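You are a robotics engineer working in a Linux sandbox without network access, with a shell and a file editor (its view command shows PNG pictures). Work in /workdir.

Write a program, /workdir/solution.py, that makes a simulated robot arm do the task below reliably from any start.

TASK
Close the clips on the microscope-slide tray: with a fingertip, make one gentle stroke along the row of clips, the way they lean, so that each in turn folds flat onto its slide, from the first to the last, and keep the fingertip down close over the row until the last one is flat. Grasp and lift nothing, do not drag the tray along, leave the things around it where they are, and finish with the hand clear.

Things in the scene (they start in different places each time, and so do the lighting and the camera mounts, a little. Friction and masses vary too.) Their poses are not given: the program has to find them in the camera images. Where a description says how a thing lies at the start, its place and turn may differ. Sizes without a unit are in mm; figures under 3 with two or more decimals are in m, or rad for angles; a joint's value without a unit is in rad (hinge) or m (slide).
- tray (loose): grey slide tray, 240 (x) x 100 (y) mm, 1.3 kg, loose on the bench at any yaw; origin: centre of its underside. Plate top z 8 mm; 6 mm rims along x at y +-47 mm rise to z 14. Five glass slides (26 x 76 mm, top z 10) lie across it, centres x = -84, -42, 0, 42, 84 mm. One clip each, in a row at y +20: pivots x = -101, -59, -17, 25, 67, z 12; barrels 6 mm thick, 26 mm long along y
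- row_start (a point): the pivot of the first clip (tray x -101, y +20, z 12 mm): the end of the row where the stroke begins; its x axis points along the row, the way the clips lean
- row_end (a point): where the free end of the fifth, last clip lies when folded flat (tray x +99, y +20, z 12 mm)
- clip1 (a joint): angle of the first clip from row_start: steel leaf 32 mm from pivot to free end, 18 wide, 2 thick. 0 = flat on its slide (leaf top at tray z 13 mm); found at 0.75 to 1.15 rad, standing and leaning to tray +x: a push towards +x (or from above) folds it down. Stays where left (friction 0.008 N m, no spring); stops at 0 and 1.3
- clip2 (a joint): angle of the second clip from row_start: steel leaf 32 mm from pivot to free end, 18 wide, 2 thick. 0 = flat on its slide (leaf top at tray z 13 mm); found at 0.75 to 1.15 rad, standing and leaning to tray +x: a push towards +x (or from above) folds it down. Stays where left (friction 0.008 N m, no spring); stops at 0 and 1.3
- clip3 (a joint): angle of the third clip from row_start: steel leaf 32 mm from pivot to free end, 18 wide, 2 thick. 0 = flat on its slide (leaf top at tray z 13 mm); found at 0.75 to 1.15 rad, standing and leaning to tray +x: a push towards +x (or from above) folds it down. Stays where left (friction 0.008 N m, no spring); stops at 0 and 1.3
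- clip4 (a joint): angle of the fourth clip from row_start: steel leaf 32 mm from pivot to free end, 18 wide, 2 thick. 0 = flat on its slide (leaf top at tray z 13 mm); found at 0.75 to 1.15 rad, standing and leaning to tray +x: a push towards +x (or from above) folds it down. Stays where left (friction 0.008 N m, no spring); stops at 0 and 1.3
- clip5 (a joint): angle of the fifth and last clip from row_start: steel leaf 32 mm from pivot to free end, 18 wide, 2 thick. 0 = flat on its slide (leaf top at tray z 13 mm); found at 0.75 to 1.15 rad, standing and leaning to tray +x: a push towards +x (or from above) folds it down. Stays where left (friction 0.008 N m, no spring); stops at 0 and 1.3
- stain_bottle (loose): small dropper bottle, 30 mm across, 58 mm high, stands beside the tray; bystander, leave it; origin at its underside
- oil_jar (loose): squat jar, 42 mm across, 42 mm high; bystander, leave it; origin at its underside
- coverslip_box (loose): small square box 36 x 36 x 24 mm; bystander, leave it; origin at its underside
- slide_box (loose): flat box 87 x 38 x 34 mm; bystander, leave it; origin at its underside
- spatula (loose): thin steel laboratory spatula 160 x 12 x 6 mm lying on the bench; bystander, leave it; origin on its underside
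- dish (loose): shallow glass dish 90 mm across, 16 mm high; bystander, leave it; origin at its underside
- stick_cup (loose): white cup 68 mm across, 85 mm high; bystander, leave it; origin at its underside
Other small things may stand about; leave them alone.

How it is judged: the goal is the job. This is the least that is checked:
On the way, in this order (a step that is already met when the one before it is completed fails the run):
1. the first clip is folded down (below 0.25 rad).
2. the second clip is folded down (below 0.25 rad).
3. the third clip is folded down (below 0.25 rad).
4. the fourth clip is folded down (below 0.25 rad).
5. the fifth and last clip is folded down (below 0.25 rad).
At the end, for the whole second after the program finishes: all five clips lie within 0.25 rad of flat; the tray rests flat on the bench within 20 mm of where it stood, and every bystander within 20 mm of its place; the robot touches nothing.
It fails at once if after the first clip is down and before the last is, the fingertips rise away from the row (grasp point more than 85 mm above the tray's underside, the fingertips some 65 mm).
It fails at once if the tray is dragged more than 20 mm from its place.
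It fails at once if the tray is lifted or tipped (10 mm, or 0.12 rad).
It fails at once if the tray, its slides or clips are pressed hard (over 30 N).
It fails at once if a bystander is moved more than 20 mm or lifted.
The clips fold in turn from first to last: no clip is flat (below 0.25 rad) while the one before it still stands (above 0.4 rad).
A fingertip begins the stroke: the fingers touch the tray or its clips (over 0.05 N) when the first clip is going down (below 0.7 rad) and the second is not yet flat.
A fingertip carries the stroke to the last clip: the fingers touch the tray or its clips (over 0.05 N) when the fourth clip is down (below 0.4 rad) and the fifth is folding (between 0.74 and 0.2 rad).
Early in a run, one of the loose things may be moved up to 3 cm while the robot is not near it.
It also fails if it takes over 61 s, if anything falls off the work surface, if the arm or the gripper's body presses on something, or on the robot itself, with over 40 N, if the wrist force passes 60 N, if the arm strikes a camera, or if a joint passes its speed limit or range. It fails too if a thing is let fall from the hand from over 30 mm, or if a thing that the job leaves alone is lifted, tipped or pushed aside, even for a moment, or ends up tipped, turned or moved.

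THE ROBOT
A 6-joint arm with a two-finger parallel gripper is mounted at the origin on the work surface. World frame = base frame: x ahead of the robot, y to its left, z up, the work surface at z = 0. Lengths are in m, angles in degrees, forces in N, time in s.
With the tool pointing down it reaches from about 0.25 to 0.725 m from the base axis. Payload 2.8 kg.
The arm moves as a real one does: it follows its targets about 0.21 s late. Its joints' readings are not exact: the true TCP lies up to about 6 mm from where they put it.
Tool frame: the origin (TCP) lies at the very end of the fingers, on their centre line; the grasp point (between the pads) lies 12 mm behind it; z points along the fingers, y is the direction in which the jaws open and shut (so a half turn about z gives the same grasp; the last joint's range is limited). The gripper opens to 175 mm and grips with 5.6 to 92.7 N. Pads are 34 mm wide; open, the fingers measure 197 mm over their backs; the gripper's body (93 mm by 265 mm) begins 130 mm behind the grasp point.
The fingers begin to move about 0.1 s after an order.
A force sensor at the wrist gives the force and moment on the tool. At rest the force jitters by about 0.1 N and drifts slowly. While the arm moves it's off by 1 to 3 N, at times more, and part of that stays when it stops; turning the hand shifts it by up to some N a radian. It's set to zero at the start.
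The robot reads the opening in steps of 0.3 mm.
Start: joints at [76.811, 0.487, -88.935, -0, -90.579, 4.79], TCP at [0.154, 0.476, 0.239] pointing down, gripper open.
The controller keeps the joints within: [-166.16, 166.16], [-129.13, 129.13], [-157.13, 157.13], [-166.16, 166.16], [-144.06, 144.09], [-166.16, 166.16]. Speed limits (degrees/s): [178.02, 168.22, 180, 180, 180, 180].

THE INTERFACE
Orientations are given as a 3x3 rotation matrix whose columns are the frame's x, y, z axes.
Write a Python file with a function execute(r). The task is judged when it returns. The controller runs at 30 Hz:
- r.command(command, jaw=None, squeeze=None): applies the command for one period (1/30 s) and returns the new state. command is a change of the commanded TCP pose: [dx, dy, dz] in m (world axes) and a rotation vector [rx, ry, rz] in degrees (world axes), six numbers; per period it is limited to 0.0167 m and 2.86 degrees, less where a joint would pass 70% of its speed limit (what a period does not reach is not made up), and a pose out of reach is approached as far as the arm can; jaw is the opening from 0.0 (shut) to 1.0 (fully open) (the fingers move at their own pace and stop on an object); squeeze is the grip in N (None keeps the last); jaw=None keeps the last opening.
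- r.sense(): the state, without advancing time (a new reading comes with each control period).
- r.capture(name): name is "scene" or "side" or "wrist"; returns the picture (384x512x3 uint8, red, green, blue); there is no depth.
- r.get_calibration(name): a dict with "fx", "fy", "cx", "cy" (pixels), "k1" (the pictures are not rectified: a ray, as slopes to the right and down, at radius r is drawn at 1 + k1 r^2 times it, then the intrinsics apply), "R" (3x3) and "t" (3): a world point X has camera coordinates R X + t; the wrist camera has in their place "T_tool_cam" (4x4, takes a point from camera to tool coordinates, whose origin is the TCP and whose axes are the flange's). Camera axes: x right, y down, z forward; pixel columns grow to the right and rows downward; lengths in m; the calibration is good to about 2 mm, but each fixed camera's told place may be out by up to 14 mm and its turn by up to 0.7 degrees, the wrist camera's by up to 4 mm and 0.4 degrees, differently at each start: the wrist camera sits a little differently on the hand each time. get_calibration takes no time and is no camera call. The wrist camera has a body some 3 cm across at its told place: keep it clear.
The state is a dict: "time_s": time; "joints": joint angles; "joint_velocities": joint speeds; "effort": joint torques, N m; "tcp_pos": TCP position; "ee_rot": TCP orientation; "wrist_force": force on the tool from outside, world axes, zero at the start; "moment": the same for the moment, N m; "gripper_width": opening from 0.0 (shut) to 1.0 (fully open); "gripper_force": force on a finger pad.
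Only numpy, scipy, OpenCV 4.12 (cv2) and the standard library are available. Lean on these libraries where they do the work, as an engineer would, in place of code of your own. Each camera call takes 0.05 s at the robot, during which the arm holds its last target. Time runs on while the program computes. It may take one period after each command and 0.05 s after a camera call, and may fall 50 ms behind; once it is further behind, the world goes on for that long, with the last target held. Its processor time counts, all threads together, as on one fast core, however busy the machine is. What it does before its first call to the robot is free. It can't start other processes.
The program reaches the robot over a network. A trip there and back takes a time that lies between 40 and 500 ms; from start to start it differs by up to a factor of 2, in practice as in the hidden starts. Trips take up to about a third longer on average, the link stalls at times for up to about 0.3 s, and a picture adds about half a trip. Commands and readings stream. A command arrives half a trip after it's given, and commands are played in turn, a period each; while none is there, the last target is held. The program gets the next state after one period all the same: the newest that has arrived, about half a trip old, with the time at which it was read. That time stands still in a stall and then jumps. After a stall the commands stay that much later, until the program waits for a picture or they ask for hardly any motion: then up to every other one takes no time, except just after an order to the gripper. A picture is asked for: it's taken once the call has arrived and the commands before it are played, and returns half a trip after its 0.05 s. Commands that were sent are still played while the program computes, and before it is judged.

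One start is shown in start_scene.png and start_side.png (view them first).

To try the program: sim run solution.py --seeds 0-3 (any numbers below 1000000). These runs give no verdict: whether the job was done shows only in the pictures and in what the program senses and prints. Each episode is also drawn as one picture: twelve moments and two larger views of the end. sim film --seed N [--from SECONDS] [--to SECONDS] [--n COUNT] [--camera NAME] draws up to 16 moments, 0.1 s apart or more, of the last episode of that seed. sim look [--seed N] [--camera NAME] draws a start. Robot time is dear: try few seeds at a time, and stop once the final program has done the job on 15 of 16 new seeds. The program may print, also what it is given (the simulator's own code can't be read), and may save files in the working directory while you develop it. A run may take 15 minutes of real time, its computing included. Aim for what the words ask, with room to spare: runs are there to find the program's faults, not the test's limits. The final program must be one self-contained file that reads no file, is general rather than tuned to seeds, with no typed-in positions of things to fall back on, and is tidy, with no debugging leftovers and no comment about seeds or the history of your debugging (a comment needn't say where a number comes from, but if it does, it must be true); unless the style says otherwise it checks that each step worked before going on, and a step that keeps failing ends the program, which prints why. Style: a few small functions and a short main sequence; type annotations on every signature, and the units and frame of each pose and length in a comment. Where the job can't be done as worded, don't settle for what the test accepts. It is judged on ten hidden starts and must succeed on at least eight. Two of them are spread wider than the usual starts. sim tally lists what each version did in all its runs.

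View /workdir/start_scene.png

View /workdir/start_side.png

```bash
cd /workdir; ls -la; sim --help; sim run --help; sim look --help; sim film --help; nproc; python3 -c "import cv2, scipy; print(cv2.__version__, scipy.__version__)"
```

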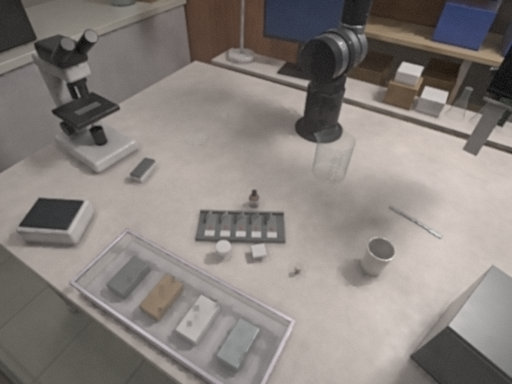

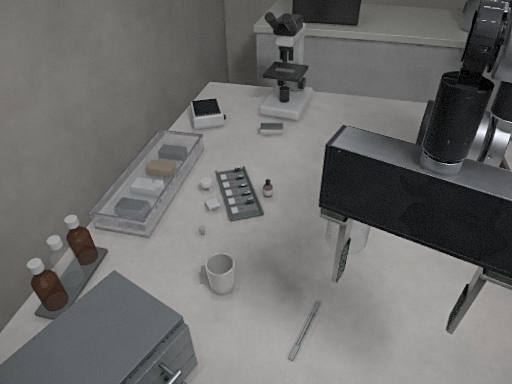

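```text
total 520
drwxr-xr-x  3 agent agent   4096 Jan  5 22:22 .
drwxr-xr-x 23 root  root    4096 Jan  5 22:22 ..
drwxr-xr-x  2 agent agent   4096 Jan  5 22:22 pics
-rw-r--r--  1 agent agent 251037 Jan  1  1970 start_scene.png
-rw-r--r--  1 agent agent 262383 Jan  1  1970 start_side.png
usage: sim [-h] {run,look,film,tally} ...

positional arguments:
  {run,look,film,tally}

options:
  -h, --help            show this help message and exit
usage: sim run [-h] [--seeds SEEDS] [--film] program

positional arguments:
  program

options:
  -h, --help     show this help message and exit
  --seeds SEEDS
  --film
usage: sim look [-h] [--seed SEED] [--camera CAMERA]

options:
  -h, --help       show this help message and exit
  --seed SEED
  --camera CAMERA
usage: sim film [-h] [--seed SEED] [--from START] [--to STOP] [--n N]
                [--camera CAMERA]

options:
  -h, --help       show this help message and exit
  --seed SEED
  --from START
  --to STOP
  --n N
  --camera CAMERA
4
4.12.0 1.16.1
```

```bash
cd /workdir; for s in 1 2 3 4 5 6; do sim look --seed $s; done; sim look --seed 1 --camera wrist; ls pics; sim tally
```

```text
picture: /workdir/pics/look_1.png
picture: /workdir/pics/look_2.png
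picture: /workdir/pics/look_3.png
picture: /workdir/pics/look_4.png
picture: /workdir/pics/look_5.png
picture: /workdir/pics/look_6.png
picture: /workdir/pics/look_7.png
look_1.png
look_2.png
look_3.png
look_4.png
look_5.png
look_6.png
look_7.png
no runs yet
```

```bash
cd /workdir; python3 -c "
import cv2,numpy as np
I=[cv2.imread(f'pics/look_{i}.png') for i in range(1,8)]
print([i.shape for i in I])
cv2.imwrite('m.png',np.vstack([np.hstack(I[:3]),np.hstack(I[3:6])]))"
```

View /workdir/m.png

View /workdir/pics/look_7.png

```text
[(384, 512, 3), (384, 512, 3), (384, 512, 3), (384, 512, 3), (384, 512, 3), (384, 512, 3), (384, 512, 3)]
```

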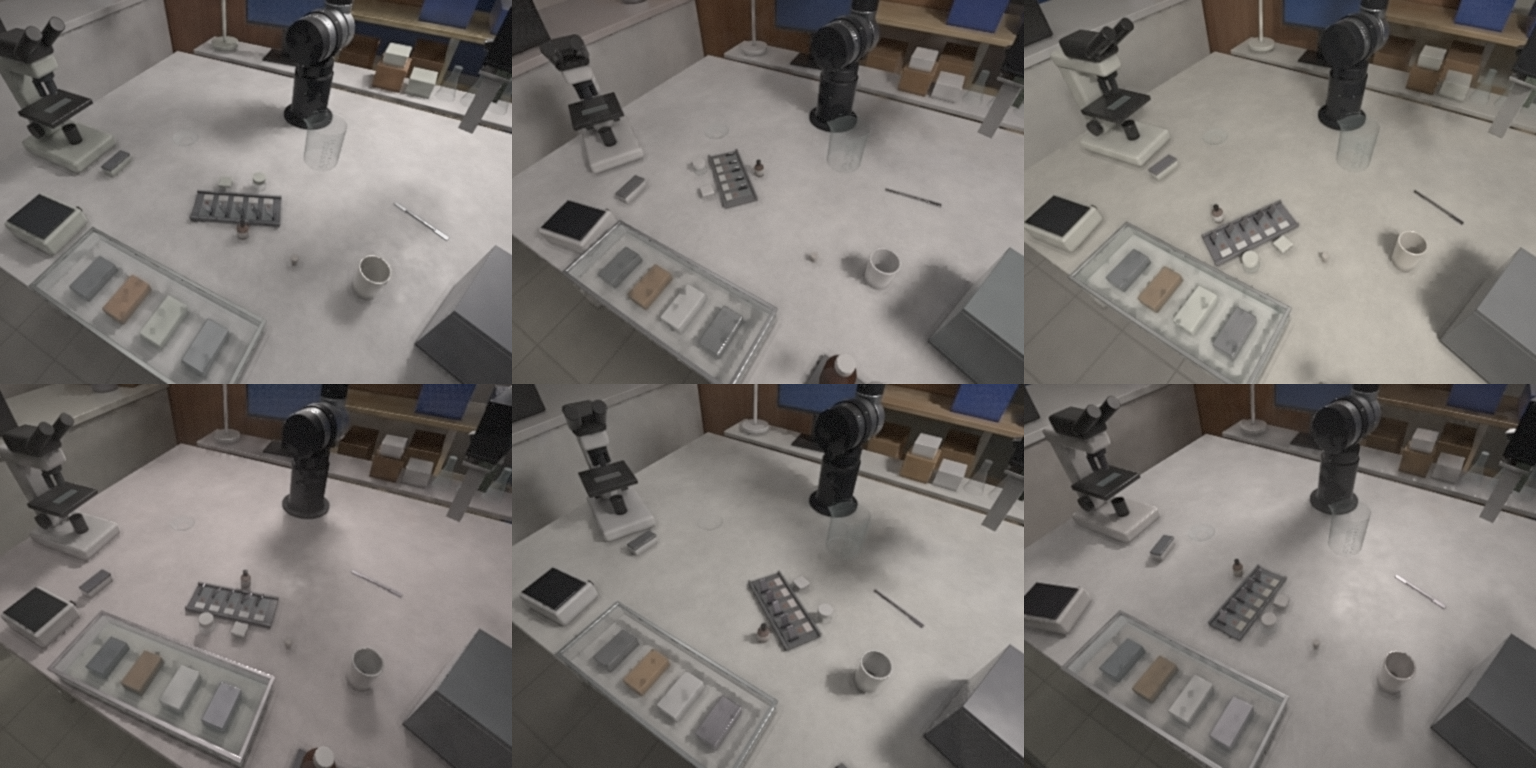

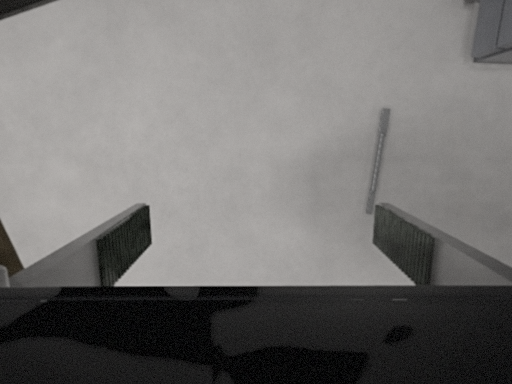

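```bash
cd /workdir; mkdir -p data; cat > probe.py <<'E'
import numpy as np, pickle, time
from scipy.spatial.transform import Rotation as Ro
def execute(r):
    np.set_printoptions(precision=4,suppress=True)
    s=r.sense(); print(s)
    D={'cal':{n:r.get_calibration(n) for n in('scene','side','wrist')},'shots':[]}
    print(D['cal'])
    def shot(n):
        t=r.sense()['time_s'];im=r.capture(n); D['shots'].append((n,im,r.sense())); print(n,t,r.sense()['time_s'])
    shot('scene');shot('side');shot('wrist')
    p=np.array(s['tcp_pos']);
    N=75
    for i in range(N):
        q=Ro.from_euler('z',-1,degrees=True).apply(p)
        r.command([*(q-p),0,0,-1]);p=q
    for i in range(25): s=r.command([0]*6)
    print(s);shot('wrist');shot('side');shot('scene')
    for i in range(90):
        s=r.command([0]*6,jaw=0.0)
        if i%10==0: print(s['time_s'],s['gripper_width'])
    print(s);shot('wrist');shot('side');shot('scene')
    pickle.dump(D,open(f'data/probe_{int(time.time()*1000)}.pkl','wb'))
E
sim run probe.py --seeds 1; ls data
```

```text
seed 1: ran (8.93 s)
  peaks (forces smoothed over 0.04 s; joint_speed as a share of its limit): {'wrist_N': 2.38, 'joint_speed': 0.17}
  printed:
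    {'time_s': 0.0, 'joints': array([ 76.8108,   0.5113, -88.9804,   0.0062, -90.5791,   4.7901]), 'joint_velocities': array([-0.0237,  0.032 , -0.1154, -0.0066,  0.1338,  0.1397]), 'effort': array([  0.0053, -33.6927,  25.6946,  -1.2094,   0.0432,   0.0053]), 'tcp_pos': array([0.1542, 0.4753, 0.2379]), 'ee_rot': array([[ 0.3087,  0.9512, -0.0004],
           [ 0.9512, -0.3087, -0.0012],
           [-0.0012, -0.    , -1.    ]]), 'wrist_force': array([0., 0., 0.]), 'moment': array([0.0069, 0.0046, 0.0026]), 'gripper_force': 0.0, 'gripper_width': 1.0001143249113982}
    {'scene': {'fx': 310.3856085421871, 'fy': 310.3856085421871, 'cx': 255.28676664773752, 'cy': 194.04188902876734, 'k1': -0.03956374652580845, 'R': array([[-0.4606,  0.8875,  0.0089],
           [ 0.6523,  0.3453, -0.6748],
           [-0.6019, -0.305 , -0.738 ]]), 't': array([ 0.2006, -0.3082,  1.1625])}, 'side': {'fx': 381.2140268763398, 'fy': 381.2140268763398, 'cx': 256.1440288290711, 'cy': 191.96572110047586, 'k1': -0.06901782818907456, 'R': array([[-0.9747, -0.223 , -0.0139],
           [-0.1303,  0.6177, -0.7755],
           [ 0.1816, -0.7541, -0.6312]]), 't': array([0.478 , 0.0854, 1.0977])}, 'wrist': {'fx': 318.55456636415295, 'fy': 318.55456636415295, 'cx': 255.5884373853183, 'cy': 193.331440181158, 'k1': 0.010049597559312397, 'T_tool_cam': array([[-0.0006, -0.98  , -0.1991,  0.0708],
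           [ 1.    , -0.0007,  0.0003, -0.0077],
           [-0.0004, -0.1991,  0.98  , -0.2425],
           [ 0.    ,  0.    ,  0.    ,  1.    ]])}}
    scene 0.0 0.125
    side 0.125 0.2583
    wrist 0.2583 0.4083
    {'time_s': 3.7417, 'joints': array([  1.9167,   0.4358, -88.9802,   0.0065, -90.579 ,   4.8281]), 'joint_velocities': array([-0.4036,  0.0267,  0.0625,  0.0631, -0.0702, -0.16  ]), 'effort': array([ -7.1606, -36.3468,  25.822 ,  -1.4556,   0.0677,   0.3101]), 'tcp_pos': array([ 0.4991, -0.025 ,  0.2386]), 'ee_rot': array([[ 0.9987, -0.0508,  0.0001],
           [-0.0508, -0.9987,  0.0001],
           [ 0.0001, -0.0001, -1.    ]]), 'wrist_force': array([-1.4633,  0.3566, -0.0917]), 'moment': array([0.0154, 0.0226, 0.0077]), 'gripper_force': 0.0, 'gripper_width': 1.0001143249113982}
    wrist 3.7417 3.8917
    side 3.8917 4.0333
    scene 4.0333 4.175
    4.2 1.0001143249113982
    4.5333 0.7723105064593575
    4.875 0.27966159826226134
    5.2 0.0018520635646507373
    5.5333 0.0018520635646507373
    5.8667 0.0018520635646507373
    6.2083 0.0018520635646507373
    6.5333 0.0018520635646507373
    6.875 0.0018520635646507373
    {'time_s': 7.1667, 'joints': array([  1.853 ,   0.4356, -88.9806,   0.0063, -90.5793,   4.8316]), 'joint_velocities': array([ 0.0692,  0.1061, -0.0809, -0.1571,  0.0465,  0.1074]), 'effort': array([ -7.2827, -29.4837,  28.04  ,  -2.0949,   0.114 ,   0.3275]), 'tcp_pos': array([ 0.4991, -0.0256,  0.2386]), 'ee_rot': array([[ 0.9986, -0.052 ,  0.0001],
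           [-0.052 , -0.9986,  0.0001],
           [ 0.0001, -0.0001, -1.    ]]), 'wrist_force': array([-1.6943,  0.3219, -0.129 ]), 'moment': array([0.0178, 0.02  , 0.0006]), 'gripper_force': 0.0, 'gripper_width': 0.0018520635646507373}
    wrist 7.1667 7.325
    side 7.325 7.4667
    scene 7.4667 7.6083
seed 1 drawn, picture: /workdir/pics/film_1_1.png
1 run
probe_1799187944642.pkl
```

```bash
cd /workdir; python3 -c "
import cv2,numpy as np,pickle,glob
D=pickle.load(open(glob.glob('data/probe*')[0],'rb'))
I=[s[1][...,::-1] for s in D['shots']]
cv2.imwrite('m.png',np.vstack([np.hstack(I[3:6]),np.hstack(I[6:9])]))
cv2.imwrite('m2.png',cv2.resize(I[3],None,fx=3,fy=3,interpolation=cv2.INTER_CUBIC))"
```

View /workdir/m.png

View /workdir/m2.png

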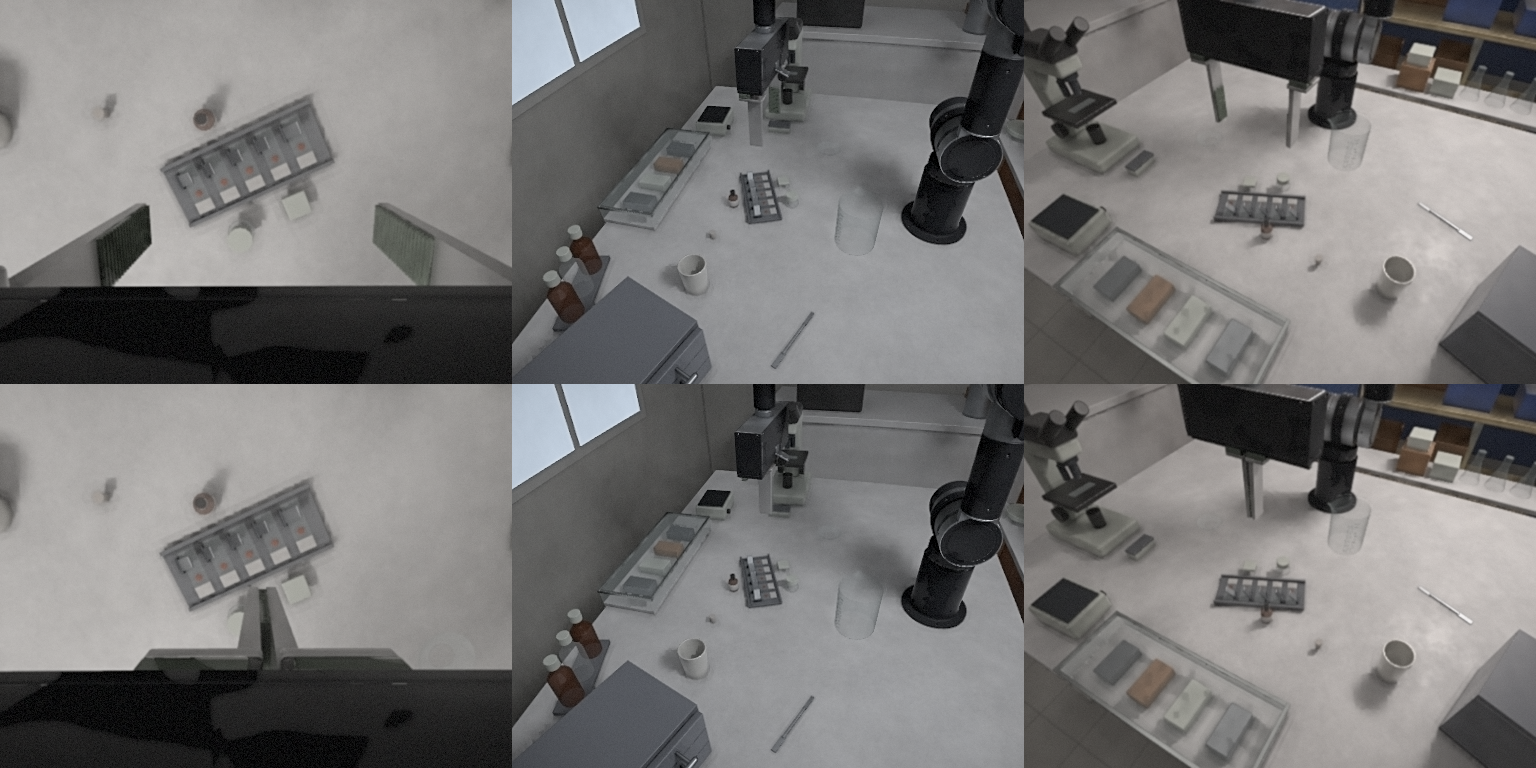

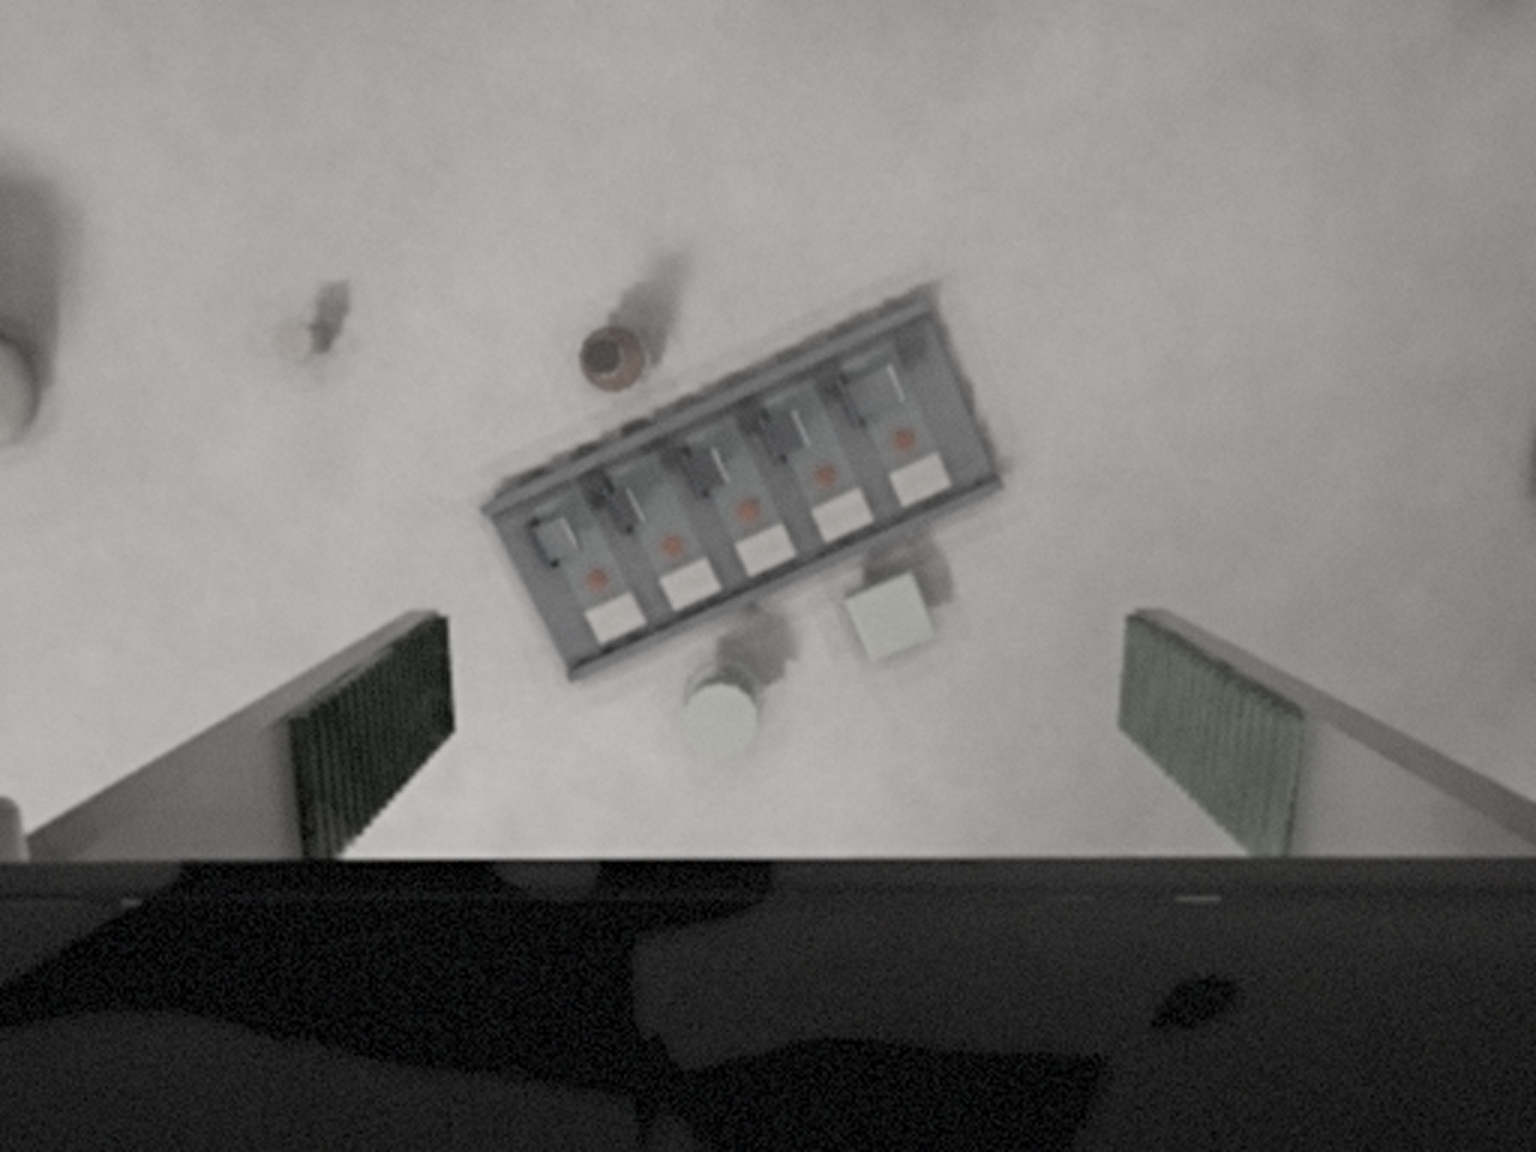

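```bash
cd /workdir; cat > t0.py <<'E'
import cv2,numpy as np,pickle,glob
D=pickle.load(open(glob.glob('data/probe*')[0],'rb'))
def cam(n,s):
    c=D['cal'][n];K=np.array([[c['fx'],0,c['cx']],[0,c['fy'],c['cy']],[0,0,1]]);d=np.array([c['k1'],0,0,0])
    if n=='wrist':
        T=np.eye(4);T[:3,:3]=s['ee_rot'];T[:3,3]=s['tcp_pos'];T=np.linalg.inv(T@c['T_tool_cam']);return K,d,T[:3,:3],T[:3,3]
    return K,d,c['R'],c['t']
def back(C,uv,z):
    K,d,R,t=C;v=R.T@np.r_[cv2.undistortPoints(np.array([[uv]],float),K,d).ravel(),1];o=-R.T@t;return o+v*(z-o[2])/v[2]
n,im,s=D['shots'][3];C=cam(n,s)
P=np.array([back(C,((u-1)/3,(v-1)/3),.014) for u,v in[(484,511),(930,293),(1001,485),(572,682)]]);print(P,np.linalg.norm(P-np.roll(P,1,0),axis=1))
c=P.mean(0);ex=P[1]-P[0]+P[2]-P[3];ex/=np.linalg.norm(ex);ey=np.cross([0,0,1],ex)
X,Y=np.meshgrid(np.arange(-700,700)*2e-4,np.arange(500,-500,-1)*2e-4)
W=c+X[...,None]*ex+Y[...,None]*ey;W[...,2]=.01
uv=cv2.projectPoints(W.reshape(-1,3),cv2.Rodrigues(C[2])[0],C[3],C[0],C[1])[0].reshape(*X.shape,2).astype('f4')
cv2.imwrite('m.png',cv2.remap(im,uv,None,cv2.INTER_CUBIC)[...,::-1])
S=cam('scene',0);Sd=cam('side',0)
print('cams',-S[2].T@S[3],-Sd[2].T@Sd[3])
for nm,uv in dict(beaker=(322,158),micro=(118,148),t2=(220,178),t3=(226,232),t4=(232,221),t5=(272,226),t6=(224,218)).items():print(nm,back(S,uv,0))
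for z in(.1,.12,.14):print(z,back(S,(326,127),z),back(Sd,(348,206),z))
E
python3 t0.py; for s in $(seq 10 33); do sim look --seed $s >/dev/null; done; ls pics | wc -l; sim tally
```

View /workdir/m.png

```text
[[ 0.51772339  0.1207814   0.014     ]
 [ 0.60923459 -0.09973364  0.014     ]
 [ 0.51728188 -0.13274805  0.014     ]
 [ 0.42822293  0.08580913  0.014     ]] [0.09609055 0.2387492  0.09769981 0.2360058 ]
cams [0.99319791 0.28303678 0.64814223] [0.27778455 0.88160289 0.76574158]
beaker [0.22718567 0.13122956 0.        ]
micro [ 0.49366453 -0.478133    0.        ]
t2 [ 0.45627909 -0.10713354  0.        ]
t3 [0.61556554 0.00955883 0.        ]
t4 [0.57804761 0.00529677 0.        ]
t5 [0.54379518 0.10502576 0.        ]
t6 [ 0.57932065 -0.01840815  0.        ]
0.1 [0.20417462 0.11857559 0.1       ] [0.21847327 0.09339899 0.1       ]
0.12 [0.23296361 0.12457627 0.12      ] [0.22025508 0.11707796 0.12      ]
0.14 [0.26175261 0.13057695 0.14      ] [0.22203689 0.14075694 0.14      ]
32
version 1, probe.py: 1 runs, on seeds 1; peak wrist force 2 N, highest fall 0 mm, largest shift of a thing to be left alone 0 mm
The program as it stands hasn't run.
```

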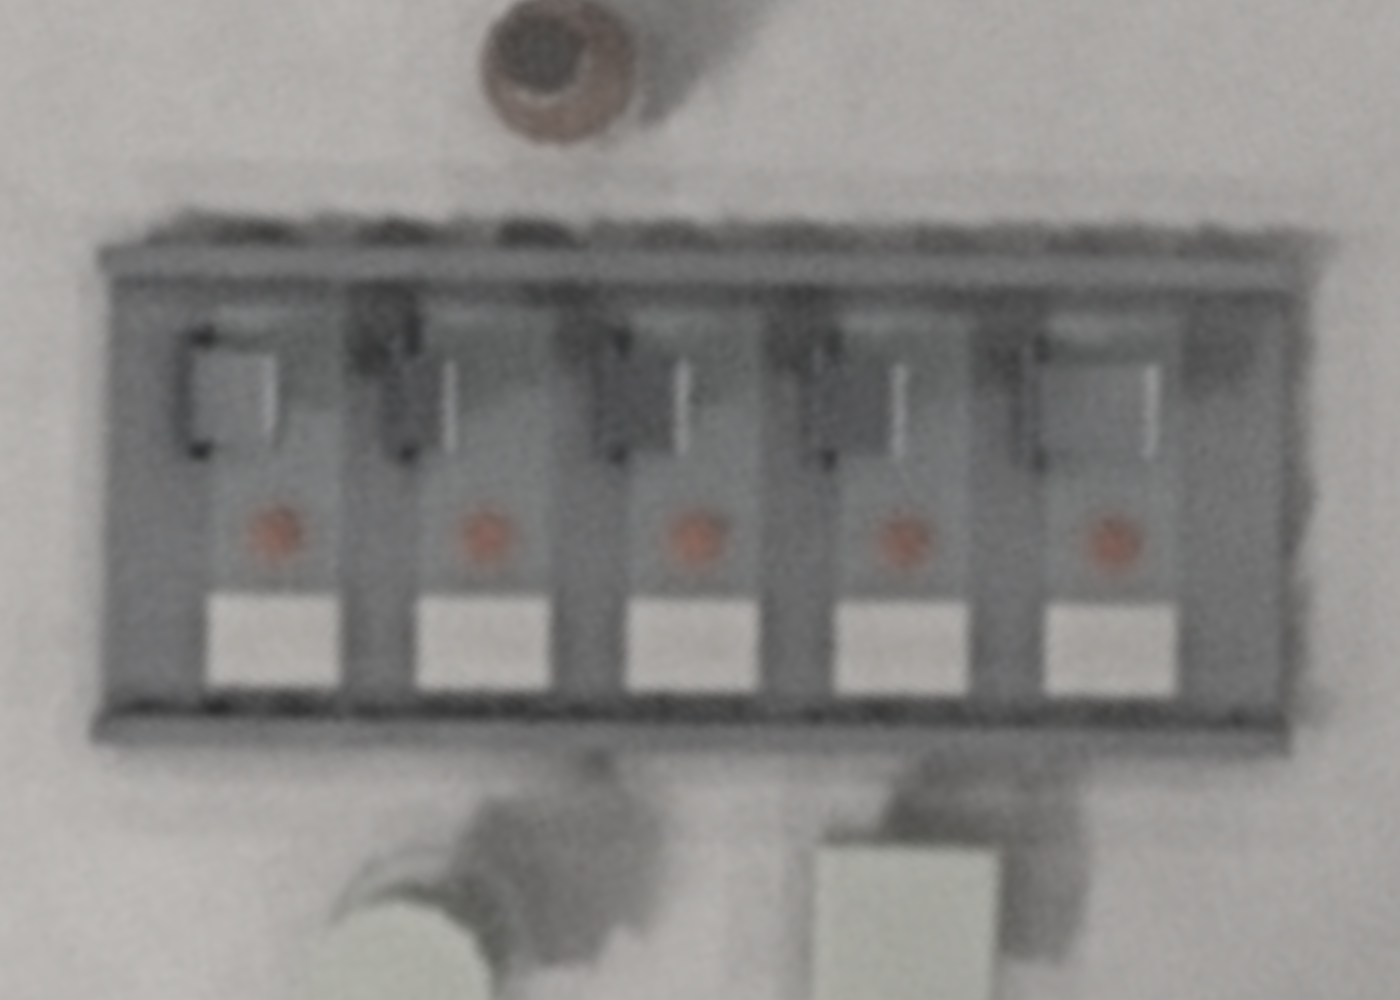

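```bash
cd /workdir; cat > vis.py <<'E'
"""Fold the five clips of the slide tray flat with one stroke of the shut fingertips.

Lengths are in m, angles in rad, forces in N and times in s, unless a comment says otherwise.
World frame: the robot's base, z up from the bench.
Tray frame: origin at the centre of its underside, x the way the clips lean, z up.
"""
from typing import Any, NamedTuple

import cv2
import numpy as np
from scipy.spatial.transform import Rotation

cv2.setNumThreads(1)

# The tray (m, tray frame).
TRAY_SIZE = (0.240, 0.100)
PLATE_Z, SLIDE_Z, PIVOT_Z, FLAT_LEAF_Z = 0.008, 0.010, 0.012, 0.013
PITCH = 0.042
SLIDE_X = -0.084 + PITCH * np.arange(5)
PIVOT_X = -0.101 + PITCH * np.arange(5)
ROW_Y, LEAF_LENGTH = 0.020, 0.032
LABEL_Y, LABEL_SIZE = -0.029, (0.026, 0.018)  # the white end of each slide


class Failure(Exception):
    """A step did not work; the message says why."""


class Pose(NamedTuple):
    """A level frame: its origin (m, world) and the heading of its x axis (rad, world)."""
    origin: np.ndarray
    yaw: float

    def at(self, points: Any) -> np.ndarray:
        """World coordinates (m) of points given in this frame (m)."""
        return self.origin + Rotation.from_euler("z", self.yaw).apply(points)


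class View(NamedTuple):
    """A grey picture, its calibration, and the camera's pose (4x4, camera to world, m)."""
    grey: np.ndarray
    calibration: dict
    camera: np.ndarray


def take_view(r: Any, name: str) -> View:
    """Take a picture; for the wrist camera the arm must be at rest."""
    grey = cv2.cvtColor(r.capture(name), cv2.COLOR_RGB2GRAY).astype(np.float32)
    calibration, state, frame = r.get_calibration(name), r.sense(), np.eye(4)
    if name == "wrist":
        frame[:3] = np.c_[state["ee_rot"], state["tcp_pos"]]
        return View(grey, calibration, frame @ calibration["T_tool_cam"])
    frame[:3] = np.c_[calibration["R"], calibration["t"]]
    return View(grey, calibration, np.linalg.inv(frame))


def grid(half_x: float, half_y: float, step: float) -> tuple[np.ndarray, np.ndarray]:
    """The x and y (m) of a raster centred on zero, x along its rows."""
    nx, ny = round(half_x / step), round(half_y / step)
    return np.meshgrid(np.arange(-nx, nx + 1) * step, np.arange(-ny, ny + 1) * step)


def top_view(view: View, frame: Pose, x: np.ndarray, y: np.ndarray, z: float) -> np.ndarray:
    """The picture resampled on the raster x, y at height z (m, in the given frame)."""
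    c = view.calibration
    world = frame.at(np.c_[x.ravel(), y.ravel(), np.full(x.size, z)])
    rays = (world - view.camera[:3, 3]) @ view.camera[:3, :3]
    slopes = rays[:, :2] / rays[:, 2:]
    slopes *= 1 + c["k1"] * np.sum(slopes**2, axis=1, keepdims=True)
    pixels = np.float32(slopes * (c["fx"], c["fy"]) + (c["cx"], c["cy"])).reshape(*x.shape, 2)
    return cv2.remap(view.grey, pixels, None, cv2.INTER_LINEAR, borderMode=cv2.BORDER_REPLICATE)


def tray_pattern(x: np.ndarray, y: np.ndarray, blur: float) -> np.ndarray:
    """Expected brightness at x, y (m, tray frame): dark tray, light labels and bench."""
    def box(dx: np.ndarray, dy: np.ndarray, size: tuple[float, float]) -> np.ndarray:
        inside = np.minimum(size[0] / 2 - abs(dx), size[1] / 2 - abs(dy))
        return np.clip(0.5 + inside / blur, 0, 1)

    labels = sum(box(x - centre, y - LABEL_Y, LABEL_SIZE) for centre in SLIDE_X)
    return np.float32(1 - box(x, y, TRAY_SIZE) + labels)


def search_tray(view: View, centre: np.ndarray, half: tuple[float, float], step: float) -> tuple[Pose, float]:
    """Best tray pose and its correlation, within centre +- half (m, world) on a raster of step (m)."""
    area = Pose(np.r_[centre[:2], 0.0], 0.0)
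    x, y = grid(*half, step)
    picture = np.log(top_view(view, area, x, y, SLIDE_Z) + 10)
    return picture
E
cat > t1.py <<'E'
from vis import *
import pickle,glob,time
D=pickle.load(open(glob.glob('data/probe*')[0],'rb'))
def search(view,centre,radius,step,yaws):
    x,y=grid(radius,radius,step);n=len(x);area=np.r_[centre[:2],0.]
    bench=top_view(view,Pose(area,0),x,y,SLIDE_Z)
    pat=tray_pattern(*grid(.14,.07,step),2*step)
    out=[]
    for yaw in yaws:
        M=cv2.getRotationMatrix2D((n//2,n//2),np.degrees(yaw),1)
        sc=cv2.matchTemplate(cv2.warpAffine(bench,M,(n,n),borderMode=cv2.BORDER_REPLICATE),pat,cv2.TM_CCOEFF_NORMED)
        _,s,_,(u,v)=cv2.minMaxLoc(sc);i=(v+pat.shape[0]//2,u+pat.shape[1]//2)
        out.append((s,Pose(Pose(area,yaw).at([x[i],y[i],0]),yaw)))
    return sorted(out,key=lambda a:-a[0])
c=D['cal']['scene'];F=np.eye(4);F[:3]=np.c_[c['R'],c['t']];T=[]
for i in [*range(1,7),*range(8,32)]:
    im=cv2.imread(f'pics/look_{i}.png');v=View(cv2.cvtColor(im,cv2.COLOR_BGR2GRAY).astype('f4'),c,np.linalg.inv(F))
    t=time.process_time();o=search(v,np.zeros(2),.85,.005,np.radians(np.arange(0,360,6)));t=time.process_time()-t
    s,p=o[0];s2=[a[0] for a in o if np.linalg.norm(a[1].origin-p.origin)>.1][:1]
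    print(i,round(s,2),np.round(s2,2),p.origin.round(3),round(np.degrees(p.yaw)),round(t,2),np.linalg.norm(p.at([[-.12,.02,0],[.12,.02,0]]),axis=1).round(3))
    q=p.at([[-.12,.05,.01],[-.12,-.05,.01],[.12,-.05,.01],[.12,.05,.01]])@c['R'].T+c['t'];q=q[:,:2]/q[:,2:]*c['fx']+(c['cx'],c['cy'])
    cv2.polylines(im,[np.int32(q)],False,(0,0,255));T.append(im[110:310,90:380])
cv2.imwrite('m.png',np.vstack([np.hstack(T[i:i+6]) for i in range(0,30,6)]))
E
python3 t1.py
```

View /workdir/m.png

```text
1 0.72 [0.61] [ 0.544 -0.004  0.   ] 294 0.5 [0.526 0.62 ]
2 0.84 [0.58] [ 0.459 -0.11   0.   ] 48 0.49 [0.409 0.524]
3 0.81 [0.67] [0.616 0.008 0.   ] 150 0.46 [0.714 0.505]
4 0.72 [0.62] [0.58  0.011 0.   ] 102 0.47 [0.596 0.55 ]
5 0.79 [0.72] [0.547 0.097 0.   ] 234 0.44 [0.659 0.492]
6 0.84 [0.64] [ 0.575 -0.015  0.   ] 180 0.37 [0.696 0.456]
8 0.74 [0.65] [ 0.555 -0.124  0.   ] 84 0.38 [0.576 0.548]
9 0.73 [0.65] [ 0.566 -0.07   0.   ] 354 0.39 [0.45 0.69]
10 0.7 [0.63] [0.636 0.153 0.   ] 306 0.42 [0.638 0.726]
11 0.82 [0.64] [0.59  0.059 0.   ] 168 0.38 [0.703 0.473]
12 0.86 [0.67] [ 0.543 -0.023  0.   ] 246 0.4 [0.615 0.531]
13 0.83 [0.71] [0.52  0.018 0.   ] 234 0.42 [0.615 0.474]
14 0.79 [0.61] [0.506 0.004 0.   ] 72 0.38 [0.462 0.539]
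15 0.81 [0.64] [ 0.558 -0.18   0.   ] 318 0.39 [0.49  0.705]
16 0.76 [0.62] [0.603 0.048 0.   ] 6 0.48 [0.485 0.725]
17 0.79 [0.62] [0.457 0.149 0.   ] 96 0.44 [0.45  0.501]
18 0.64 [0.61] [0.168 0.803 0.   ] 114 0.43 [0.713 0.91 ]
19 0.9 [0.65] [0.545 0.118 0.   ] 336 0.45 [0.481 0.669]
20 0.85 [0.61] [ 0.576 -0.027  0.   ] 42 0.44 [0.482 0.655]
21 0.79 [0.66] [0.544 0.118 0.   ] 300 0.46 [0.552 0.622]
22 0.71 [0.66] [0.008 0.228 0.   ] 348 0.42 [0.293 0.258]
23 0.74 [0.65] [ 0.509 -0.172  0.   ] 66 0.43 [0.52  0.542]
24 0.77 [0.61] [ 0.53  -0.023  0.   ] 240 0.43 [0.611 0.506]
25 0.78 [0.59] [ 0.564 -0.011  0.   ] 126 0.45 [0.63  0.483]
26 0.77 [0.63] [0.557 0.204 0.   ] 60 0.44 [0.492 0.678]
27 0.81 [0.64] [ 0.509 -0.061  0.   ] 282 0.41 [0.507 0.58 ]
28 0.85 [0.62] [ 0.621 -0.04   0.   ] 222 0.45 [0.724 0.562]
29 0.7 [0.62] [ 0.623 -0.111  0.   ] 150 0.49 [0.741 0.513]
30 0.84 [0.71] [ 0.494 -0.004  0.   ] 114 0.5 [0.539 0.438]
31 0.69 [0.62] [0.6  0.15 0.  ] 90 0.5 [0.581 0.64 ]
```

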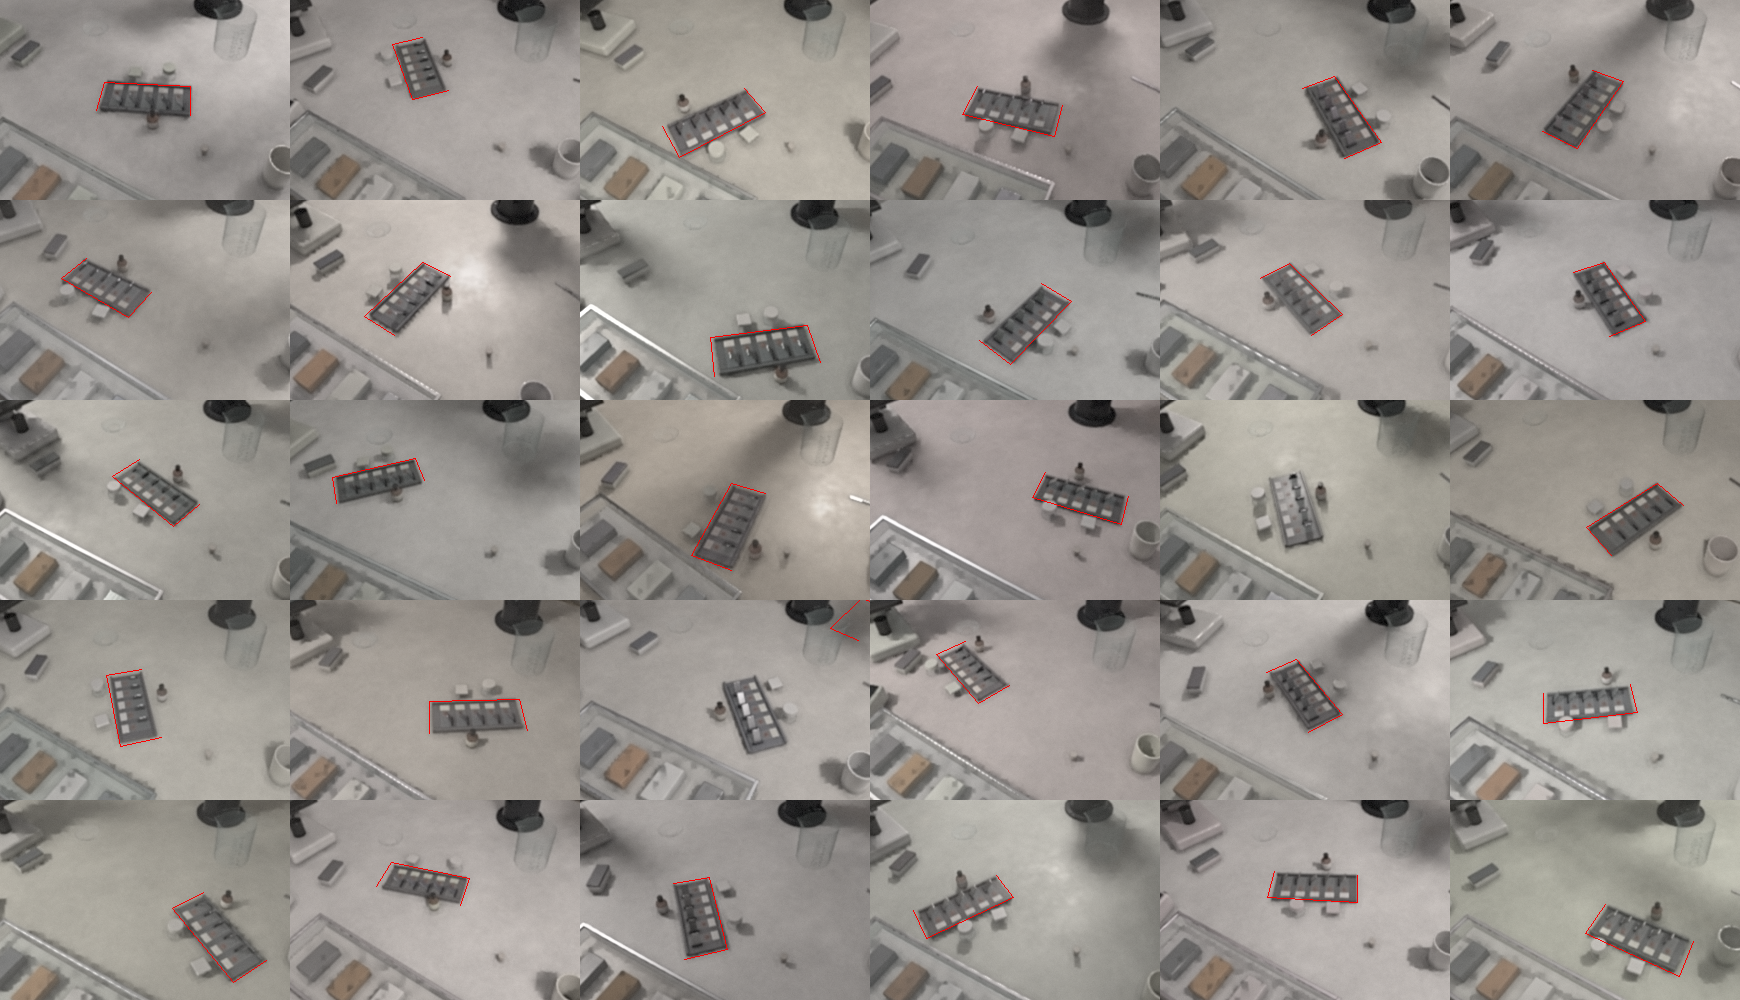

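```bash
cd /workdir; for s in 1 2 3 4 5 6 $(seq 10 33); do sim look --seed $s --camera side >/dev/null; done
python3 - <<'E'
s=open('vis.py').read()
s=s[:s.index('def search_tray')]+'''def search_tray(views: list[View], centre: np.ndarray, radius: float, step: float) -> tuple[Pose, float]:
    """The tray pose that the views agree on best, and its mean correlation with the pattern.

    Searches within radius (m) of centre (m, world), on a raster of the given step (m).
    """
    x, y = grid(radius + 0.14, radius + 0.14, step)
    origin, n = np.r_[centre[:2], 0.0], len(x)
    benches = [top_view(view, Pose(origin, 0.0), x, y, SLIDE_Z) for view in views]
    pattern = tray_pattern(*grid(0.14, 0.07, step), blur=2 * step)
    inner = tuple(slice(size // 2, -(size // 2)) for size in pattern.shape)
    x, y = x[inner], y[inner]
    allowed = np.uint8(np.hypot(x, y) <= radius)
    slack = 1 + 2 * round(FIXED_CAMERA_ERROR / step) if len(views) > 1 else 1
    found = []
    for degrees in range(0, 360, 6):
        turn = cv2.getRotationMatrix2D((n // 2, n // 2), degrees, 1)
        total = 0
        for bench in benches:
            turned = cv2.warpAffine(bench, turn, (n, n), borderMode=cv2.BORDER_REPLICATE)
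            total += cv2.dilate(cv2.matchTemplate(turned, pattern, cv2.TM_CCOEFF_NORMED), np.ones((slack, slack)))
        _, score, _, (col, row) = cv2.minMaxLoc(total / len(views), allowed)
        yaw = np.radians(degrees)
        found.append((Pose(Pose(origin, yaw).at([x[row, col], y[row, col], 0]), yaw), score))
    return max(found, key=lambda match: match[1])


def fit_labels(view: View, tray: Pose) -> tuple[Pose, float]:
    """The tray pose refined on the five labels, and their correlation with the pattern.

    The apparent spacing of the labels gives their distance, and so the tray's height.
    """
    step = 0.001
    x, y = grid(0.110, 0.014, step)
    for blur in (0.010, 0.004, 0.003):
        strip = top_view(view, tray, *grid(0.130, 0.070, step), SLIDE_Z)
        middle = (np.array(strip.shape[::-1]) - 1) / 2
        corner = middle + np.array([x[0, 0], y[0, 0] + LABEL_Y]) / step
        try:
            score, warp = cv2.findTransformECC(tray_pattern(x, y + LABEL_Y, blur), strip,
                                               np.float32(np.c_[np.eye(2), corner]), cv2.MOTION_AFFINE)
        except cv2.error:
            return tray, 0.0
        seen = tray.at([*(warp @ (x.shape[1] // 2, x.shape[0] // 2, 1) - middle) * step, SLIDE_Z])
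        eye = view.camera[:3, 3]
        labels = Pose(eye + (seen - eye) / np.hypot(*warp[:, 0]), tray.yaw + np.arctan2(warp[1, 0], warp[0, 0]))
        tray = Pose(labels.at([0, -LABEL_Y, -SLIDE_Z]), labels.yaw)
    return tray, score
'''
s=s.replace('''

class Failure''','''
REACH = 0.725  # m from the base axis
FIXED_CAMERA_ERROR = 0.020  # m on the bench


class Failure''',1)
open('vis.py','w').write(s)
E
cat > t2.py <<'E'
from vis import *
import pickle,glob,time
D=pickle.load(open(glob.glob('data/probe*')[0],'rb'))
def V(n,im):
    c=D['cal'][n];F=np.eye(4);F[:3]=np.c_[c['R'],c['t']];return View(cv2.cvtColor(im,cv2.COLOR_BGR2GRAY).astype('f4'),c,np.linalg.inv(F))
for k,i in enumerate([*range(1,7),*range(8,32)]):
    t=time.process_time();p,s=search_tray([V('scene',cv2.imread(f'pics/look_{i}.png')),V('side',cv2.imread(f'pics/look_{32+k}.png'))],np.zeros(3),REACH,.005)
    print(i if i<7 else i+2,round(s,2),p.origin.round(3),round(np.degrees(p.yaw)),round(time.process_time()-t,2))
for j in (3,6):
    n,im,s=D['shots'][j];F=np.eye(4);F[:3]=np.c_[s['ee_rot'],s['tcp_pos']];c=D['cal'][n]
    v=View(cv2.cvtColor(im,cv2.COLOR_RGB2GRAY).astype('f4'),c,F@c['T_tool_cam'])
    t=time.process_time();p,sc=search_tray([v],s['tcp_pos'],.1,.003);print(p,sc,fit_labels(v,p),time.process_time()-t)
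E
python3 t2.py
```

```text
1 0.75 [0.517 0.006 0.   ] 294 1.03
2 0.79 [ 0.46  -0.139  0.   ] 48 1.02
3 0.77 [0.644 0.015 0.   ] 150 0.99
4 0.73 [0.598 0.025 0.   ] 102 0.99
5 0.82 [0.542 0.125 0.   ] 234 0.98
6 0.78 [0.584 0.004 0.   ] 174 0.99
10 0.73 [ 0.576 -0.121  0.   ] 84 1.01
11 0.7 [ 0.554 -0.083  0.   ] 354 1.01
12 0.62 [0.606 0.156 0.   ] 312 1.05
13 0.82 [0.584 0.08  0.   ] 168 0.93
14 0.8 [0.533 0.004 0.   ] 246 0.8
15 0.76 [0.509 0.038 0.   ] 234 0.8
16 0.66 [ 0.519 -0.021  0.   ] 72 0.81
17 0.77 [ 0.53  -0.181  0.   ] 318 0.83
18 0.73 [0.585 0.026 0.   ] 6 0.91
19 0.75 [0.473 0.135 0.   ] 96 1.02
20 0.62 [ 0.578 -0.044  0.   ] 42 0.96
21 0.86 [0.531 0.136 0.   ] 336 1.0
22 0.77 [ 0.574 -0.055  0.   ] 42 0.99
23 0.7 [0.535 0.084 0.   ] 300 1.09
24 0.67 [0.542 0.071 0.   ] 228 1.05
25 0.63 [ 0.49  -0.191  0.   ] 66 1.01
26 0.78 [ 0.507 -0.021  0.   ] 240 1.02
27 0.66 [ 0.555 -0.041  0.   ] 126 1.05
28 0.69 [0.529 0.197 0.   ] 60 1.01
29 0.73 [ 0.493 -0.084  0.   ] 282 0.89
30 0.71 [ 0.589 -0.041  0.   ] 222 0.83
31 0.67 [ 0.625 -0.107  0.   ] 150 0.97
32 0.86 [ 0.521 -0.014  0.   ] 114 0.98
33 0.69 [0.615 0.125 0.   ] 90 1.05
Pose(origin=array([ 0.52007512, -0.00615971,  0.        ]), yaw=np.float64(5.1312680008633285)) 0.8089806437492371 (Pose(origin=array([ 0.51797465, -0.00494244, -0.0014626 ]), yaw=np.float64(5.089830201871918)), 0.9484112369888879) 0.10161639900000097
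Pose(origin=array([ 0.52006394, -0.00638671,  0.        ]), yaw=np.float64(5.1312680008633285)) 0.7947707176208496 (Pose(origin=array([ 0.51799596, -0.00473978, -0.00151649]), yaw=np.float64(5.090268266993134)), 0.9455766861083388) 0.09653060699999827
```

```bash
cd /workdir; python3 - <<'E'
s=open('vis.py').read()
s=s.replace("cv2.minMaxLoc(total / len(views), allowed)","cv2.minMaxLoc(cv2.blur(total, (slack // 2 + 1,) * 2) / len(views), allowed)")
s+='''

PERIOD = 1 / 30
LOOK_Z = 0.16
CLEAR_Z = 0.075
END_X = 0.119


def wrap(angle: float) -> float:
    return (angle + np.pi) % (2 * np.pi) - np.pi


class Arm:
    def __init__(self, r: Any) -> None:
        self.r = r
        state = r.sense()
        rot = np.array(state["ee_rot"])
        self.position = np.array(state["tcp_pos"])
        self.yaw = np.arctan2(rot[1, 0], rot[0, 0])

    def step(self, position: np.ndarray, yaw: float) -> dict:
        state = self.r.command([*(position - self.position), 0, 0, np.degrees(yaw - self.yaw)])
        self.position, self.yaw = position, yaw
        return state

    def hold(self, seconds: float) -> list[dict]:
        return [self.step(self.position, self.yaw) for _ in range(round(seconds / PERIOD))]

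    def move(self, goal, yaw=None, speed=0.25) -> None:
        start, start_yaw = self.position, self.yaw
        turn = 0.0 if yaw is None else yaw - start_yaw
        distance = np.linalg.norm(goal - start)
        seconds = max(1.5 * distance / speed, 1.5 * abs(turn) / 1.35, np.sqrt(6 * distance / 1.0), PERIOD)
        for t in np.linspace(0, 1, int(seconds / PERIOD) + 2)[1:]:
            share = t * t * (3 - 2 * t)
            self.step(start + share * (goal - start), start_yaw + share * turn)

    def settle(self):
        s = self.hold(0.7)[-1]
        print(round(s["time_s"],2), "err", ((s["tcp_pos"] - self.position) * 1e3).round(2), s["joints"].round(0))


def look(arm):
    arm.settle()
    view = take_view(arm.r, "wrist")
    rough, s = search_tray([view], arm.position, 0.10, 0.003)
    tray, score = fit_labels(view, rough)
    print(tray.origin.round(4), np.degrees(tray.yaw).round(2), s, score)
    return tray


def touch(arm, point):
    arm.move(point + [0, 0, 0.007], speed=0.12)
    arm.settle()
    base = np.mean([s["wrist_force"][2] for s in arm.hold(0.2)])
    while arm.position[2] > point[2] - 0.008:
        s = arm.step(arm.position - [0, 0, 0.002 * PERIOD], arm.yaw)
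        if s["wrist_force"][2] - base > 3:
            print("touch", s["time_s"], (s["tcp_pos"] - point) * 1e3, (arm.position - point) * 1e3)
            arm.move(arm.position + [0, 0, 0.008])
            return s["tcp_pos"][2] - point[2]
    raise Failure("no touch")


def execute(r):
    arm = Arm(r)
    rough, s = search_tray([take_view(r, "scene"), take_view(r, "side")], np.zeros(3), REACH, 0.005)
    bearing = np.arctan2(rough.origin[1], rough.origin[0])
    off = wrap(2 * (rough.yaw + np.pi / 2 - bearing)) / 2
    other = np.clip(off - np.copysign(np.pi, off), -2.6, 2.6)
    arm.move(np.r_[rough.origin[:2], arm.position[2]], bearing + other / 2, 0.35)
    arm.move(np.r_[rough.origin[:2], LOOK_Z], bearing + other)
    a = look(arm)
    arm.move(np.r_[a.origin[:2], LOOK_Z], bearing + off + wrap(2 * (a.yaw - rough.yaw)) / 2)
    b = look(arm)
    tray = Pose((a.origin + b.origin) / 2, b.yaw)
    r.command([0] * 6, jaw=0.0, squeeze=30)
    arm.hold(0.4)
    arm.move(tray.at([END_X, ROW_Y, CLEAR_Z]))
    z1 = touch(arm, tray.at([END_X, ROW_Y, PLATE_Z]))
    arm.hold(0.4); take_view(r, "wrist")
    arm.move(tray.at([END_X, ROW_Y, CLEAR_Z]))
    arm.move(tray.at([-END_X, ROW_Y, CLEAR_Z]))
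    z0 = touch(arm, tray.at([-END_X, ROW_Y, PLATE_Z]))
    xs = np.arange(-END_X, 0.100, 0.025 * PERIOD)
    zs = 0.017 + 0.0022 * np.cos(2 * np.pi * (np.clip(xs, PIVOT_X[0], PIVOT_X[-1] + PITCH / 2) - PIVOT_X[0]) / PITCH) + np.interp(xs, [-END_X, END_X], [z0, z1])
    path = tray.at(np.c_[xs, np.full(len(xs), ROW_Y), zs])
    arm.move(path[0]); arm.settle(); take_view(r, "wrist")
    base = r.sense()["wrist_force"]
    for p in path:
        s = arm.step(p, arm.yaw)
        if np.linalg.norm(s["wrist_force"] - base) > 14:
            print("abort"); break
    arm.move(arm.position + [0, 0, 0.05])
    r.command([0] * 6, jaw=1.0)
    arm.move(tray.at([0, 0, LOOK_Z]))
    look(arm)
    arm.move(tray.at([0, 0.02, 0.09]))
    look(arm)
    take_view(r, "scene"); take_view(r, "side")
'''
open('draft.py','w').write(s)
E
cat > rec.txt <<'E'


_inner = execute
class _Rec:
    def __init__(s, r): s.r=r; s.log=[]; s.shots=[]
    def command(s,c,**k):
        st=s.r.command(c,**k); s.log.append((list(c),st)); return st
    def sense(s): return s.r.sense()
    def get_calibration(s,n): return s.r.get_calibration(n)
    def capture(s,n):
        im=s.r.capture(n); s.shots.append((n,im,s.r.sense())); return im
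def execute(r):
    import pickle,time,zlib
    R=_Rec(r); s0=r.sense()
    try: _inner(R)
    finally:
        f='data/run_%05d.pkl'%(zlib.crc32(repr(r.get_calibration('scene')['t']).encode())%100000); print(f)
        pickle.dump(dict(s0=s0,log=R.log,shots=R.shots,cal={n:r.get_calibration(n) for n in('scene','side','wrist')}),open(f,'wb'))
E
cat draft.py rec.txt > dev.py; sim run dev.py --seeds 1; python3 -c "import matplotlib"
```

```text
seed 1: ran (42.38 s, 0.32 s of it while the program computed)
  peaks (forces smoothed over 0.04 s; joint_speed as a share of its limit): {'wrist_N': 7.17, 'joint_speed': 0.42}
  printed:
    5.52 err [0.22 0.4  0.85] [  5.   6. -92.   0. -82. 154.]
    [ 0.5241 -0.0093 -0.0016] 291.75 0.820673406124115 0.9538864613313839
    9.71 err [0.12 0.38 0.56] [  4.   5. -93.   0. -82. -18.]
    [ 0.5171 -0.0062 -0.0017] 291.68 0.7847874164581299 0.9367623302948654
    12.78 err [0.26 0.35 0.85] [ -7.  23. -90.   0. -67. -28.]
    touch 17.675 [ 0.12264758  0.2377244  -0.96538486] [ 0.   0.  -2.4]
    22.01 err [0.24 0.41 0.83] [  17.   10. -106.    0.  -64.   -4.]
    touch 26.775 [ 0.11754114  0.36816734 -0.84681026] [ 0.          0.         -2.13333333]
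    27.88 err [0.03 0.35 0.42] [  17.   10. -106.    0.  -65.   -4.]
    39.03 err [0.09 0.08 0.26] [  4.   5. -94.   0. -81. -18.]
    [ 0.5173 -0.0061 -0.0013] 291.67 0.6938977241516113 0.929497899190655
    40.56 err [0.23 0.35 0.95] [  4.  10. -96.   0. -74. -17.]
    [ 0.5174 -0.0062 -0.0014] 291.78 0.422206312417984 0.9240052660632926
    data/run_62980.pkl
seed 1 drawn, picture: /workdir/pics/film_2_1.png
1 run
Traceback (most recent call last):
  File "<string>", line 1, in <module>
    import matplotlib
ModuleNotFoundError: No module named 'matplotlib'
```

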